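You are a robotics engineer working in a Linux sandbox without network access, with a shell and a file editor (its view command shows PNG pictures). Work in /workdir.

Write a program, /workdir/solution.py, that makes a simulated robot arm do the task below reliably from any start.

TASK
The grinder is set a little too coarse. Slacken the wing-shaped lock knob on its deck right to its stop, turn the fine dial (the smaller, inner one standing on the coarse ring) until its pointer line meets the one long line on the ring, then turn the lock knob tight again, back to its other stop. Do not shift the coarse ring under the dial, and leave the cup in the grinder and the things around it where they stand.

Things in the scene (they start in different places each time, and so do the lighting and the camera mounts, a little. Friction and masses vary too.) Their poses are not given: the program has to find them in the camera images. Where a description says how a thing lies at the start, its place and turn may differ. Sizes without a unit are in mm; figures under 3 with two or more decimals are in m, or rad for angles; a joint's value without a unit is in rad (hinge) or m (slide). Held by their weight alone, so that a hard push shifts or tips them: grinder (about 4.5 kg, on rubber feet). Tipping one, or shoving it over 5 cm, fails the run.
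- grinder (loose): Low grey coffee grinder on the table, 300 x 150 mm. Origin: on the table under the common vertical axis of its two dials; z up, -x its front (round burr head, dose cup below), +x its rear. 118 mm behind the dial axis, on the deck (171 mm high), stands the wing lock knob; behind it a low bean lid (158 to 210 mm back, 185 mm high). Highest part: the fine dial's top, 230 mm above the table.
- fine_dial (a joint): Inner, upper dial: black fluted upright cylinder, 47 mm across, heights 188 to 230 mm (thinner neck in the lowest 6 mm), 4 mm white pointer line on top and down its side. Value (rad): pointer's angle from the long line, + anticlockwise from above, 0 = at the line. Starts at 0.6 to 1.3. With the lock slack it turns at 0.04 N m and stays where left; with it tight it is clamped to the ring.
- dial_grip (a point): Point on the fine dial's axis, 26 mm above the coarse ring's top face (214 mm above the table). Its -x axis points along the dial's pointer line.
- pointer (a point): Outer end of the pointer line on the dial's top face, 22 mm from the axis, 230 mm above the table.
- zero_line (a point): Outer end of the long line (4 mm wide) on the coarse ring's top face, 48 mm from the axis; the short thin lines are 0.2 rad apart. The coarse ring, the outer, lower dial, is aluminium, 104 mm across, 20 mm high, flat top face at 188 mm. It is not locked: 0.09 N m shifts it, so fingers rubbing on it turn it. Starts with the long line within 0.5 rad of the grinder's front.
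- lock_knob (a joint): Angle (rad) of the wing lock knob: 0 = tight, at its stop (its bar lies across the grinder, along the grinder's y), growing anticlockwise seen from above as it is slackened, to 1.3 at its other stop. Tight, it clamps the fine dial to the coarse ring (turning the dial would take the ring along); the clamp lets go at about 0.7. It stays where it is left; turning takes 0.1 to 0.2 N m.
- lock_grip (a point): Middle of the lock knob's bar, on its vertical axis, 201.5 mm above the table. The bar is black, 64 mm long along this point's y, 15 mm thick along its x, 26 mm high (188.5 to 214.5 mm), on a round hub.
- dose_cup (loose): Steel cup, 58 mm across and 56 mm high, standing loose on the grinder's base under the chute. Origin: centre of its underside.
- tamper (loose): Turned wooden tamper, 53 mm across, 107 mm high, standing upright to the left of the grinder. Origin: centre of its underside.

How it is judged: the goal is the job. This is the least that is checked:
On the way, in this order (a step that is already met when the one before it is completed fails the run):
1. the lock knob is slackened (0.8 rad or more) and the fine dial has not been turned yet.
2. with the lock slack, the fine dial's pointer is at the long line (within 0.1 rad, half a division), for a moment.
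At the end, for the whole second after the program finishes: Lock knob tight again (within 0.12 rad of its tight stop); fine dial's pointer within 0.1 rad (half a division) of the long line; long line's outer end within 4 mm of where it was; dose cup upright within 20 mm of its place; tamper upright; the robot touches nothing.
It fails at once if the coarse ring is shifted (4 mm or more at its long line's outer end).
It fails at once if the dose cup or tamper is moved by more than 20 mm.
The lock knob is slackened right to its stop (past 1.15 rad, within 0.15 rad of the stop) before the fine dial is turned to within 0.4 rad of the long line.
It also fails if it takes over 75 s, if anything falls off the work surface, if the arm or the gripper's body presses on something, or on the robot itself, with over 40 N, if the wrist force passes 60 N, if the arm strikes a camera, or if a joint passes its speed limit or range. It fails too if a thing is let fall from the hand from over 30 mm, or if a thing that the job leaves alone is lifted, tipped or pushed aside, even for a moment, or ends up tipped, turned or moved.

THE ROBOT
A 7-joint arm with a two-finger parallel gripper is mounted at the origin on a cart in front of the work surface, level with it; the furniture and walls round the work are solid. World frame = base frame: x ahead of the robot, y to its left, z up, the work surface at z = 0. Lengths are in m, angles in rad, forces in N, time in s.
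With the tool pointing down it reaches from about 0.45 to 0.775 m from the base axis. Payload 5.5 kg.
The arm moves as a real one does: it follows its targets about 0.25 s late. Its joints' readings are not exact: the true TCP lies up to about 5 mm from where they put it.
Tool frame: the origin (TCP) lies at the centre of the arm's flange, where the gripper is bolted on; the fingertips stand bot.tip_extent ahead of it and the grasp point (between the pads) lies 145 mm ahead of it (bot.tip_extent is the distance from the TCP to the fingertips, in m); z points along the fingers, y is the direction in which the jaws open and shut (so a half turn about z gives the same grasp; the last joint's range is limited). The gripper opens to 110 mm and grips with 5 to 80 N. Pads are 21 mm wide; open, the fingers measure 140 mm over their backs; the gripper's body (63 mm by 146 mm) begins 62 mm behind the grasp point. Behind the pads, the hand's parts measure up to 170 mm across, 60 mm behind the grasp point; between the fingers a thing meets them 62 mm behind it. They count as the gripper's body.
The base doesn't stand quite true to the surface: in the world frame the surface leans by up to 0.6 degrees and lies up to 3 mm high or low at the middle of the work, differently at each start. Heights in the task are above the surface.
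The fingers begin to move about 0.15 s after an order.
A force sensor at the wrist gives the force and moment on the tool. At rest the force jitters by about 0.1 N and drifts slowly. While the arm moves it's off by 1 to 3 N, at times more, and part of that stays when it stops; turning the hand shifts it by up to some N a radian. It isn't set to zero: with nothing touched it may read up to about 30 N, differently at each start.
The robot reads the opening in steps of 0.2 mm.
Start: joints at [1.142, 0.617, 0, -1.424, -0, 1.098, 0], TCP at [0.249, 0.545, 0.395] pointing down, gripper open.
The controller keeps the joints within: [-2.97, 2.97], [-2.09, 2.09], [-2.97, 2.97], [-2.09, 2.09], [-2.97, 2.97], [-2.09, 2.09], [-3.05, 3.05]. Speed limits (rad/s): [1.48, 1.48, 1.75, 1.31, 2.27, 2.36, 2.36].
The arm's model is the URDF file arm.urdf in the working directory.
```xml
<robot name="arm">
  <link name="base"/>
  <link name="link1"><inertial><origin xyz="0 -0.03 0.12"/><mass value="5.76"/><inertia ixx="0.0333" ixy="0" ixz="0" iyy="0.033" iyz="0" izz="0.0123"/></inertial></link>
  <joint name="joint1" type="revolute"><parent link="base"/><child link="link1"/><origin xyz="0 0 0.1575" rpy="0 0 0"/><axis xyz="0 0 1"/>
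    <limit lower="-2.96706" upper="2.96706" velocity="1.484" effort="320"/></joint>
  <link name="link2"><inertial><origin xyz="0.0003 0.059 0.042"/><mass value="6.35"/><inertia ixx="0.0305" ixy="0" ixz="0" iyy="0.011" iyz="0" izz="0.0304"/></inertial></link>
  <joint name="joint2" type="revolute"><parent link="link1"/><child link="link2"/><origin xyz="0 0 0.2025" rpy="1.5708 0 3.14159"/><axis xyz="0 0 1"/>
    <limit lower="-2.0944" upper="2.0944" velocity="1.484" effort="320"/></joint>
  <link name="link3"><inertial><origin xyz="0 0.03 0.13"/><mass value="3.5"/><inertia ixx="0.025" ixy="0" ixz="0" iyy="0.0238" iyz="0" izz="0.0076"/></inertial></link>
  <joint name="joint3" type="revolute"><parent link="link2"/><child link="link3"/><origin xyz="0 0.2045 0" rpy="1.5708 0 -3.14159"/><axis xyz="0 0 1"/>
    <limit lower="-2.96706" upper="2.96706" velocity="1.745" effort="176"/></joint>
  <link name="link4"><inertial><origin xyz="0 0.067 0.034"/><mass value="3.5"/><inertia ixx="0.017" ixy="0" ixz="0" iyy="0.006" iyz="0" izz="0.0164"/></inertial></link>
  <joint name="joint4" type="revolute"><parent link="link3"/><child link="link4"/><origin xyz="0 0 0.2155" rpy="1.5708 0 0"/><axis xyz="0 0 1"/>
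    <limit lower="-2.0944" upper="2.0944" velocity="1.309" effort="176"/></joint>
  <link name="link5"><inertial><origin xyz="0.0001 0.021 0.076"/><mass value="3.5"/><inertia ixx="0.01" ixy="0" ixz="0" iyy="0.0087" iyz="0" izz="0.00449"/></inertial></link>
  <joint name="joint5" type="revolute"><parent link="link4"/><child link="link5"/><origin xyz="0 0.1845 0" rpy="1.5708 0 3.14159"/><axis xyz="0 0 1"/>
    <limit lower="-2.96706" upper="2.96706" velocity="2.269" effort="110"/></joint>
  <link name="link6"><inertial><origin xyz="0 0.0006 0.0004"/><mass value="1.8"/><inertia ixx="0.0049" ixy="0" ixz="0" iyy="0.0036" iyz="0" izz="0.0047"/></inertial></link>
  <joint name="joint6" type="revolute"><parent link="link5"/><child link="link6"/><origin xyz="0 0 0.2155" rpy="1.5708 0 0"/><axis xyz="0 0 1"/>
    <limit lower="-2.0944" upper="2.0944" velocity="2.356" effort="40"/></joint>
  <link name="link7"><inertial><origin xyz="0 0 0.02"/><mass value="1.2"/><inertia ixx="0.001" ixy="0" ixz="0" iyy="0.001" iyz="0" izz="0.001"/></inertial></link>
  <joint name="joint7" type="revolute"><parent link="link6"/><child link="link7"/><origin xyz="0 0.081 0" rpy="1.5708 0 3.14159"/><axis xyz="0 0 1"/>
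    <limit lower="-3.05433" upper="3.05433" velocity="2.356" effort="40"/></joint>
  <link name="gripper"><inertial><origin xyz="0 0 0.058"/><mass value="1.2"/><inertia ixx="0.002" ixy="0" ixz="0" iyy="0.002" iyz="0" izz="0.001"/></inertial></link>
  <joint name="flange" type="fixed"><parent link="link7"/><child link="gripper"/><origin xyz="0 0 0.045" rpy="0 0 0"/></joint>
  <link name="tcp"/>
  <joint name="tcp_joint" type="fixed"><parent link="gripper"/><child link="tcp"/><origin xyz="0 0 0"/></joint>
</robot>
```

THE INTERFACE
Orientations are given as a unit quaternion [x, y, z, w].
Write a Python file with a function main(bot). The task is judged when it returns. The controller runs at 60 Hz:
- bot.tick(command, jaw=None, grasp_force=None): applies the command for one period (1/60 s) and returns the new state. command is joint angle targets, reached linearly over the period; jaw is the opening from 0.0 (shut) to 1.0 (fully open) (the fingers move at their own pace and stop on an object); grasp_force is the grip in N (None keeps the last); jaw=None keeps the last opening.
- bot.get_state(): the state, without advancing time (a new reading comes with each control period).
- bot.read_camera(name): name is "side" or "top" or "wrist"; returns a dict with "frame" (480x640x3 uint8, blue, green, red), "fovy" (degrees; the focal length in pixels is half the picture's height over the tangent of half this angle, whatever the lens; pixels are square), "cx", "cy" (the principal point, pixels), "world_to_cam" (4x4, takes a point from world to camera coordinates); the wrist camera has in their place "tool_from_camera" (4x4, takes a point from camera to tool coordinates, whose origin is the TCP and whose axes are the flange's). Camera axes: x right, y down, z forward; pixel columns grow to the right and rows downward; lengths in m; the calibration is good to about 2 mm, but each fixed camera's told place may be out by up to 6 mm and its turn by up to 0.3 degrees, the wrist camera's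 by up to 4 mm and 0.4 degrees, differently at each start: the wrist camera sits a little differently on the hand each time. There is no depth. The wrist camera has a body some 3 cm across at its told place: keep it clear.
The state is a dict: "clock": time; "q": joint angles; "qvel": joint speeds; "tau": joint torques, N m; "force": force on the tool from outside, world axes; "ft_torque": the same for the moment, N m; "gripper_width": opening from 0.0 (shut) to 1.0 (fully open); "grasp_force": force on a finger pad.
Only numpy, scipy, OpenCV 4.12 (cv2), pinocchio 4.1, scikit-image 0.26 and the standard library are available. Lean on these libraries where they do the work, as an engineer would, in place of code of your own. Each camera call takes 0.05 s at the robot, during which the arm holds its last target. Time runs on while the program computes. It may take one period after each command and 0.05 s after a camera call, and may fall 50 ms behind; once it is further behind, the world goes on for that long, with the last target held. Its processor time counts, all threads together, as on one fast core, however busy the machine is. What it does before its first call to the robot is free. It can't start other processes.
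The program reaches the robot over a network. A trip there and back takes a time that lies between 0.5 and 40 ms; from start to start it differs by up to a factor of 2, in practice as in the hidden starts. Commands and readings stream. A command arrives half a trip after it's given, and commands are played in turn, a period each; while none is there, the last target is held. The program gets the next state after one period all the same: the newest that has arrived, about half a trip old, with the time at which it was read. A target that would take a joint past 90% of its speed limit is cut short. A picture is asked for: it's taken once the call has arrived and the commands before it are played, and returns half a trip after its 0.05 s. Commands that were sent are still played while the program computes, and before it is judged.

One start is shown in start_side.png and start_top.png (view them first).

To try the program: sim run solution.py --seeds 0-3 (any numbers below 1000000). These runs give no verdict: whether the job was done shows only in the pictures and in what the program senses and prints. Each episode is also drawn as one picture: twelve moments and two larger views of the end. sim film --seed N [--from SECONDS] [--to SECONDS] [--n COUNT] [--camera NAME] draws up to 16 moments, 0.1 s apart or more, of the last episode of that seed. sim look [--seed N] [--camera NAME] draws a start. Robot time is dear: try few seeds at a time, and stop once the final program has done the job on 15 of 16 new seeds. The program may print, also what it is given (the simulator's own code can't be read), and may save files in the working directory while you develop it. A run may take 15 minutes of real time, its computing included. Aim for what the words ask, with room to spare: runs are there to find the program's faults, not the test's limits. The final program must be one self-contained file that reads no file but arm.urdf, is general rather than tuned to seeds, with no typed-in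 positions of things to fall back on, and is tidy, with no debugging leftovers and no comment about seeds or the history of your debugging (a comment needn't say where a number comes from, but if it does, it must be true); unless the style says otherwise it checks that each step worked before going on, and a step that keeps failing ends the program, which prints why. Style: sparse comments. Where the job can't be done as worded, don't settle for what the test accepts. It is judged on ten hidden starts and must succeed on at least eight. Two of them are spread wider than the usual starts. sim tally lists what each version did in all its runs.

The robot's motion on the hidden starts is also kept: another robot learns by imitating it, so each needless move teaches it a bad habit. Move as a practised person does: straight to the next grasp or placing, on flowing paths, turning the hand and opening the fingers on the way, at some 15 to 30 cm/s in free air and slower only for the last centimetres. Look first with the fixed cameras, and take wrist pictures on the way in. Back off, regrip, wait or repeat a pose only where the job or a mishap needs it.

View /workdir/start_side.png

View /workdir/start_top.png

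```bash
cd /workdir; ls -la; sim --help; sim run --help; sim look --help; sim film --help; nproc
```

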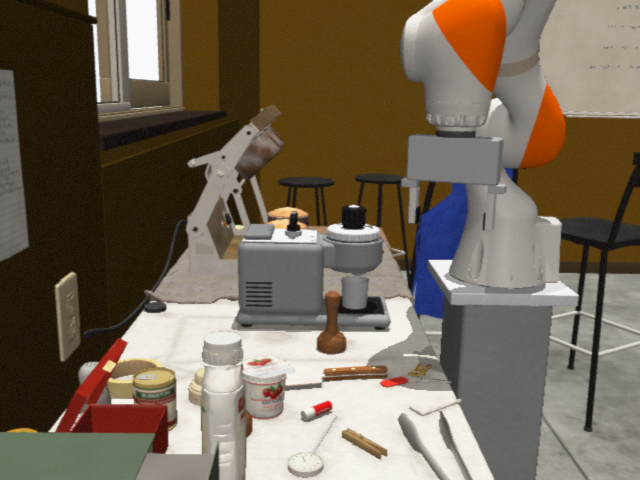

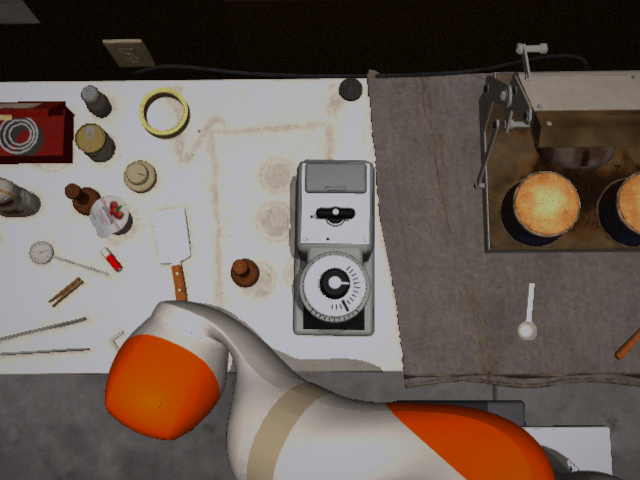

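```text
total 956
drwxr-xr-x  3 agent agent   4096 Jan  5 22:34 .
drwxr-xr-x 23 root  root    4096 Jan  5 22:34 ..
-rw-r--r--  1 agent agent   3282 Jan  1  1970 arm.urdf
drwxr-xr-x  2 agent agent   4096 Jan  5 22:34 pics
-rw-r--r--  1 agent agent 493565 Jan  1  1970 start_side.png
-rw-r--r--  1 agent agent 465261 Jan  1  1970 start_top.png
usage: sim [-h] {run,look,film,tally} ...

positional arguments:
  {run,look,film,tally}

options:
  -h, --help            show this help message and exit
usage: sim run [-h] [--seeds SEEDS] [--film] program

positional arguments:
  program

options:
  -h, --help     show this help message and exit
  --seeds SEEDS
  --film
usage: sim look [-h] [--seed SEED] [--camera CAMERA]

options:
  -h, --help       show this help message and exit
  --seed SEED
  --camera CAMERA
usage: sim film [-h] [--seed SEED] [--from START] [--to STOP] [--n N]
                [--camera CAMERA]

options:
  -h, --help       show this help message and exit
  --seed SEED
  --from START
  --to STOP
  --n N
  --camera CAMERA
4
```

```bash
cd /workdir; mkdir -p d; cat > cap.py <<'E'
import numpy as np, pickle, time, os
def main(bot):
    s=bot.get_state()
    d={n:bot.read_camera(n) for n in("top","side","wrist")}
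    tag="%08x"%(int(d['top']['frame'].astype(np.int64).sum()))
    d['s']=s
    pickle.dump(d,open(f'/workdir/d/start_{tag}.pkl','wb'))
    np.set_printoptions(precision=4,suppress=True)
    print(tag,bot.tip_extent,[a for a in dir(bot) if a[0]!='_'])
    print(s)
    for n in("top","side","wrist"): print({k:v for k,v in d[n].items() if k!='frame'})
E
sim run cap.py --seeds 0-1; ls d pics; sim look --seed 2; sim look --seed 3 --camera top
```

```text
seed 0: ran (1.56 s)
  peaks (forces smoothed over 0.04 s; joint_speed as a share of its limit): {'wrist_N': 0.03, 'joint_speed': 0.0}
  printed:
    055cfbc7 0.1575 ['MotionError', 'get_state', 'read_camera', 'tick', 'tip_extent']
    {'clock': 0.0, 'q': array([ 1.142 ,  0.6173,  0.    , -1.4244,  0.    ,  1.0983,  0.    ]), 'qvel': array([-0.0008, -0.0003, -0.0009, -0.0001,  0.0002,  0.0012,  0.0001]), 'tau': array([ -0.1671, -60.3187,  -0.4546,  24.596 ,  -0.6291,   0.0404,
             0.0084]), 'force': array([  3.8358,   7.3671, -12.3396]), 'ft_torque': array([ 0.3279, -0.044 ,  0.0741]), 'grasp_force': 0.0, 'gripper_width': 1.0009773755656108}
    {'fovy': 34.181552557294296, 'cx': 319.2809742516323, 'cy': 253.80516085494543, 'world_to_cam': array([[ 0.0026, -1.    , -0.0034,  0.3687],
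           [-0.9882, -0.0021, -0.1529,  0.4859],
           [ 0.1528,  0.0038, -0.9882,  1.3945],
           [ 0.    ,  0.    ,  0.    ,  1.    ]])}
    {'fovy': 39.802428188755954, 'cx': 324.1035928248099, 'cy': 241.59834153742085, 'world_to_cam': array([[-0.9996,  0.0231, -0.0129,  0.4436],
           [ 0.0177,  0.222 , -0.9749,  0.0662],
           [-0.0197, -0.9748, -0.2223,  1.7102],
           [ 0.    ,  0.    ,  0.    ,  1.    ]])}
    {'fovy': 51.38752927902135, 'cx': 325.32577354666734, 'cy': 238.8453028445055, 'tool_from_camera': array([[-0.0014,  0.9501,  0.312 , -0.0814],
           [-1.    , -0.0013, -0.0005,  0.0192],
           [-0.0001, -0.312 ,  0.9501,  0.0203],
           [ 0.    ,  0.    ,  0.    ,  1.    ]])}
seed 1: ran (1.52 s)
  peaks (forces smoothed over 0.04 s; joint_speed as a share of its limit): {'wrist_N': 0.02, 'joint_speed': 0.0}
  printed:
    0561b942 0.1575 ['MotionError', 'get_state', 'read_camera', 'tick', 'tip_extent']
    {'clock': 0.0, 'q': array([ 1.142 ,  0.6173,  0.    , -1.4244,  0.    ,  1.0983, -0.    ]), 'qvel': array([-0.0006, -0.0001,  0.001 ,  0.0006,  0.0008,  0.0005,  0.0005]), 'tau': array([ -0.4582, -60.0043,  -0.5877,  24.7495,  -0.6387,   0.0135,
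             0.0082]), 'force': array([ 1.0956, -7.027 , -3.182 ]), 'ft_torque': array([ 0.0082, -0.047 ,  0.0925]), 'grasp_force': 0.0, 'gripper_width': 1.0009773755656108}
    {'fovy': 34.181552557294296, 'cx': 319.2809742516323, 'cy': 253.80516085494543, 'world_to_cam': array([[-0.0191, -0.9998,  0.0049,  0.3608],
           [-0.9925,  0.0184, -0.1206,  0.4434],
           [ 0.1205, -0.0072, -0.9927,  1.4064],
           [ 0.    ,  0.    ,  0.    ,  1.    ]])}
    {'fovy': 39.802428188755954, 'cx': 324.1035928248099, 'cy': 241.59834153742085, 'world_to_cam': array([[-0.9992,  0.0389,  0.0002,  0.4326],
           [ 0.009 ,  0.2372, -0.9714,  0.0537],
           [-0.0378, -0.9707, -0.2373,  1.7301],
           [ 0.    ,  0.    ,  0.    ,  1.    ]])}
    {'fovy': 51.38752927902135, 'cx': 325.32577354666734, 'cy': 238.8453028445055, 'tool_from_camera': array([[-0.0014,  0.9501,  0.312 , -0.0814],
           [-1.    , -0.0013, -0.0005,  0.0192],
           [-0.0001, -0.312 ,  0.9501,  0.0203],
           [ 0.    ,  0.    ,  0.    ,  1.    ]])}
2 run
d:
start_055cfbc7.pkl
start_0561b942.pkl

pics:
picture: /workdir/pics/look_1.png
picture: /workdir/pics/look_2.png
```

```bash
cd /workdir; sed -i '/print(s)/d;/for n in("top","side","wrist"): print/d' cap.py; sim run cap.py --seeds 2-15 | grep -v peaks | cut -c1-30 | paste -s; python -c "
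import pickle,glob,cv2,numpy as np,os
fs=sorted(glob.glob('d/start*.pkl'),key=os.path.getmtime)
ims=[pickle.load(open(f,'rb'))['top']['frame'] for f in fs]
m=np.vstack([np.hstack([i[60:440,130:530] for i in ims[r*4:r*4+4]]) for r in range(4)])
cv2.imwrite('pics/m.png',m)
d=pickle.load(open(fs[0],'rb'))
cv2.imwrite('pics/w.png',np.hstack([d['wrist']['frame'],cv2.resize(d['top']['frame'][180:340,255:415],None,fx=3,fy=3,interpolation=cv2.INTER_CUBIC)]))
"
```

View /workdir/pics/m.png

View /workdir/pics/w.png

```text
seed 2: ran (1.54 s)	  printed:	    057947ca 0.1575 ['MotionEr	seed 3: ran (1.52 s)	  printed:	    0562f2c1 0.1575 ['MotionEr	seed 4: ran (1.53 s)	  printed:	    059fee09 0.1575 ['MotionEr	seed 5: ran (1.52 s)	  printed:	    05656d18 0.1575 ['MotionEr	seed 6: ran (1.55 s)	  printed:	    04db24fe 0.1575 ['MotionEr	seed 7: ran (1.53 s)	  printed:	    04deca85 0.1575 ['MotionEr	seed 8: ran (1.52 s)	  printed:	    05b7d544 0.1575 ['MotionEr	seed 9: ran (1.57 s)	  printed:	    0561f97b 0.1575 ['MotionEr	seed 10: ran (1.52 s)	  printed:	    05c4ff20 0.1575 ['MotionEr	seed 11: ran (1.57 s)	  printed:	    05362e09 0.1575 ['MotionEr	seed 12: ran (1.56 s)	  printed:	    05619262 0.1575 ['MotionEr	seed 13: ran (1.52 s)	  printed:	    0589efc4 0.1575 ['MotionEr	seed 14: ran (1.52 s)	  printed:	    05e0447b 0.1575 ['MotionEr	seed 15: ran (1.52 s)	  printed:	    05b2b6a1 0.1575 ['MotionEr	14 run
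```

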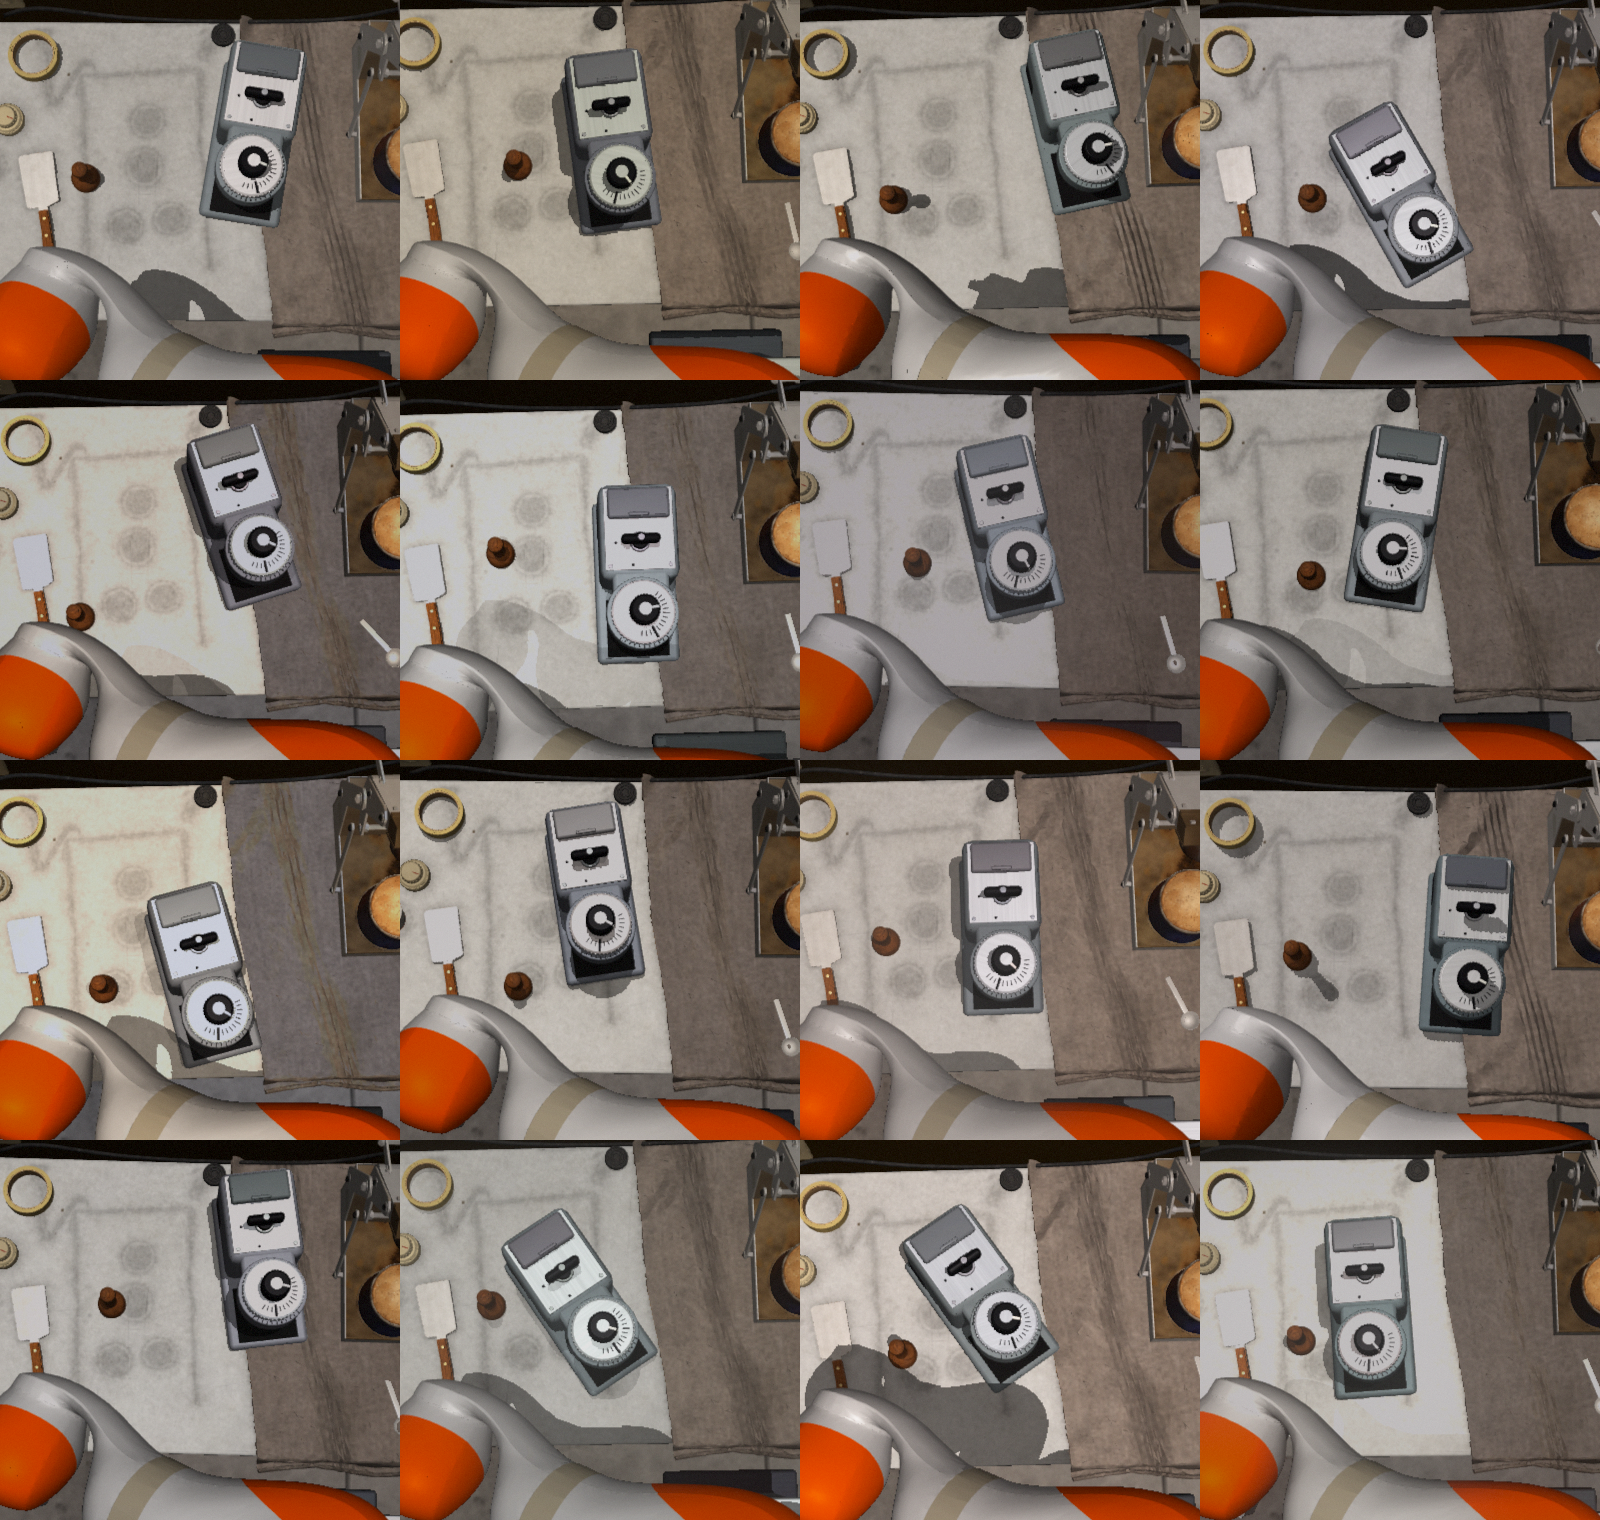

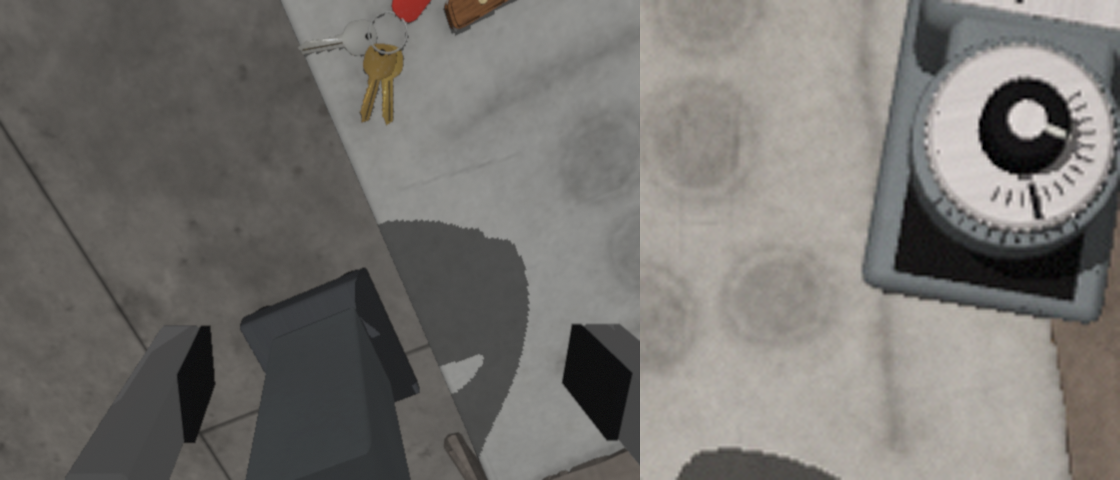

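```bash
cd /workdir; cat > base.py <<'E'
import cv2
import numpy as np
import pinocchio as pin
cv2.setNumThreads(1)
DT=1/60
RING_Z, DIAL_Z, BAR_Z, DECK_Z = 0.188,0.230,0.2145,0.171
KNOB_BACK=0.118
def wrap(a): return (a+np.pi)%(2*np.pi)-np.pi
def heading(a):
    a=np.asarray(a,float)
    return np.stack([np.cos(a),np.sin(a),np.zeros_like(a)],-1)
class View:
    def __init__(self, shot, pose):
        self.grey=cv2.cvtColor(shot["frame"],cv2.COLOR_BGR2GRAY).astype(np.float32)
        self.focal=self.grey.shape[0]/2/np.tan(np.radians(shot["fovy"])/2)
        self.centre=np.array([shot["cx"],shot["cy"]])
        self.rot,self.eye=pose[:3,:3],pose[:3,3]
    def project(self,p):
        c=(p-self.eye)@self.rot
        return c[...,:2]/c[...,2:]*self.focal+self.centre
    def ray(self,uv):
        d=self.rot@np.r_[(np.asarray(uv)-self.centre)/self.focal,1]; return d/np.linalg.norm(d)
    def sample(self,p):
        uv=self.project(p).astype(np.float32).reshape(-1,p.shape[-2],2)
        return cv2.remap(self.grey,uv,None,cv2.INTER_LINEAR,borderMode=cv2.BORDER_REPLICATE).reshape(p.shape[:-1])
def grid(xs,ys,z):
    x,y=np.meshgrid(xs,ys,indexing='ij'); return np.stack([x,y,np.full_like(x,z)],-1)
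def patch(origin,angles,along,across):
    u,v=[m.reshape(-1,1) for m in np.meshgrid(along,across)]
    return origin+heading(angles)[:,None]*u+heading(angles+np.pi/2)[:,None]*v
def find_grinder(view):
    step=0.002
    xs,ys=np.arange(0.2,0.85,step),np.arange(-0.1,0.75,step)
    top,ring=[np.log(view.sample(grid(xs,ys,z))+15) for z in (DIAL_Z,RING_Z)]
    def band(im,lo,hi):
        n=int(hi/step); r=np.hypot(*np.mgrid[-n:n+1,-n:n+1])*step
        k=((r>=lo)&(r<=hi)).astype(np.float32); return cv2.filter2D(im,-1,k/k.sum())
    score=np.minimum(band(top,0,0.007),band(ring,0.032,0.048))-band(top,0.013,0.021)
    i,j=np.unravel_index(score.argmax(),score.shape)
    s2=score.copy(); s2[max(i-10,0):i+10,max(j-10,0):j+10]=0
    x,y=xs[i],ys[j]
    yaws=np.arange(-np.pi,np.pi,0.01)
    wings=np.r_[-0.028:-0.009:0.003,0.010:0.029:0.003]
    bar=np.log(15+view.sample(patch([x,y,BAR_Z],yaws,KNOB_BACK+np.linspace(-.007,.007,7),wings))).mean(1)
    deck=np.log(15+view.sample(patch([x,y,DECK_Z],yaws,KNOB_BACK+np.array([-.04,-.03,.028]),np.linspace(-.045,.045,10)))).mean(1)
    k=(deck-bar).argmax()
    return np.array([x,y,DIAL_Z]),yaws[k],score.max(),s2.max(),(deck-bar).max(),(deck-bar)[abs(wrap(yaws-yaws[k]))>.5].max()
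M=pin.buildModelFromUrdf('/workdir/arm.urdf'); D=M.createData(); F=M.getFrameId('tcp')
def fk(q):
    pin.framesForwardKinematics(M,D,q); return D.oMf[F].homogeneous.copy()
def ik(q,p,a):
    x=-heading(a); z=np.array([0,0,-1.]); R=np.column_stack([x,np.cross(z,x),z]); q=q.copy()
    for _ in range(4):
        T=fk(q); e=np.r_[p-T[:3,3],pin.log3(R@T[:3,:3].T)]
        J=pin.computeFrameJacobian(M,D,q,F,pin.LOCAL_WORLD_ALIGNED)
        f=[0,1,3,4,5,6]; q[f]+=np.linalg.solve(J[:,f],e)
    return q
E
python -c "
from base import *
import pickle,glob,os,time
np.set_printoptions(precision=3,suppress=True)
for f in sorted(glob.glob('d/start*.pkl'),key=os.path.getmtime):
    d=pickle.load(open(f,'rb'));t=time.time();r=find_grinder(View(d['top'],np.linalg.inv(d['top']['world_to_cam'])))
    k=r[0]+.118*heading(r[1]);print(r[0],np.array(r[1:]),k,np.array([np.hypot(*k[:2]),np.arctan2(k[1],k[0]),time.time()-t]))
print(fk(d['s']['q']))
"
cat base.py > look.py; cat >> look.py <<'E'
import pickle
def main(bot):
    top=bot.read_camera('top'); dial,yaw=find_grinder(View(top,np.linalg.inv(top['world_to_cam'])))[:2]
    knob=dial+.118*heading(yaw)
    s=bot.get_state(); q=s['q'].copy(); T=fk(q); cur=np.r_[T[:3,3],np.arctan2(-T[1,0],-T[0,0])]
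    shots=[];log=[]
    def snap(n):
        a=bot.get_state(); c=bot.read_camera('wrist'); shots.append((n,a,c,bot.get_state()))
    def go(p,z,a,t,jaw,snaps=(),rest=45):
        nonlocal q,cur
        g=np.r_[p[:2],z+.1575,a]; n=int(t*60)
        for i in range(1,n+rest):
            u=min(i/n,1); w=cur+(g-cur)*u*u*(3-2*u); q=ik(q,w[:3],w[3]); log.append((q,bot.tick(q,jaw/110)))
            if i in snaps: snap('mv')
        cur=g; snap('rest')
    snap('start')
    go(cur,.30,cur[3],.6,45,(10,20,30),rest=10)
    go(knob,.29,yaw+np.pi/2,2.2,45,(90,105,120,135))
    go(knob,.24,yaw+np.pi/2,.6,45,(20,35))
    go(knob,.26,yaw+np.pi/2+1.3,1.2,45,(30,50))
    go(dial,.25,yaw+np.pi/2+1.6,1,75,(30,50))
    go(dial,.204,yaw+np.pi/2+1.6,.7,75)
    go(dial,.204,yaw+np.pi/2+.6,1,75)
    pickle.dump((top,shots,log),open('/workdir/d/look_%d.pkl'%round(yaw*100),'wb'))
E
```

```text
[0.51  0.266 0.23 ] [-0.162  1.649  0.765  1.684  0.247] [0.626 0.247 0.23 ] [0.673 0.376 0.064]
[0.46  0.304 0.23 ] [0.108 1.606 0.673 1.561 0.118] [0.577 0.317 0.23 ] [0.659 0.502 0.051]
[0.512 0.176 0.23 ] [0.218 1.511 0.719 1.716 0.816] [0.627 0.202 0.23 ] [0.659 0.311 0.051]
[0.384 0.304 0.23 ] [0.488 1.276 0.513 1.766 0.141] [0.488 0.359 0.23 ] [0.606 0.635 0.05 ]
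[0.498 0.234 0.23 ] [0.298 1.423 0.655 1.386 0.347] [0.611 0.269 0.23 ] [0.667 0.414 0.046]
[0.4   0.266 0.23 ] [-0.002  1.516  0.554  1.837  0.156] [0.518 0.266 0.23 ] [0.582 0.474 0.049]
[0.466 0.296 0.23 ] [0.248 1.05  0.49  1.156 0.157] [0.58  0.325 0.23 ] [0.665 0.51  0.05 ]
[0.474 0.332 0.23 ] [-0.182  1.415  0.677  1.804  0.376] [0.59  0.311 0.23 ] [0.667 0.485 0.042]
[0.356 0.306 0.23 ] [0.238 1.401 0.538 1.816 0.233] [0.471 0.334 0.23 ] [0.577 0.617 0.034]
[0.504 0.358 0.23 ] [0.148 1.383 0.853 1.86  0.359] [0.621 0.375 0.23 ] [0.725 0.544 0.037]
[0.432 0.312 0.23 ] [0.008 1.268 0.498 1.291 0.131] [0.55  0.313 0.23 ] [0.633 0.517 0.034]
[0.416 0.228 0.23 ] [-0.052  1.565  0.699  1.654  0.096] [0.534 0.222 0.23 ] [0.578 0.394 0.035]
[0.528 0.212 0.23 ] [0.158 1.429 0.806 1.934 0.242] [0.645 0.231 0.23 ] [0.685 0.344 0.045]
[0.444 0.342 0.23 ] [0.588 1.15  0.426 1.317 0.211] [0.542 0.407 0.23 ] [0.678 0.645 0.048]
[0.482 0.338 0.23 ] [0.608 1.496 0.522 1.322 0.247] [0.579 0.405 0.23 ] [0.707 0.611 0.056]
[0.432 0.396 0.23 ] [0.058 0.966 0.451 1.105 0.454] [0.55  0.403 0.23 ] [0.682 0.632 0.054]
[[-0.416 -0.909  0.001  0.249]
 [-0.909  0.416  0.001  0.545]
 [-0.002  0.    -1.     0.395]
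 [ 0.     0.     0.     1.   ]]
```

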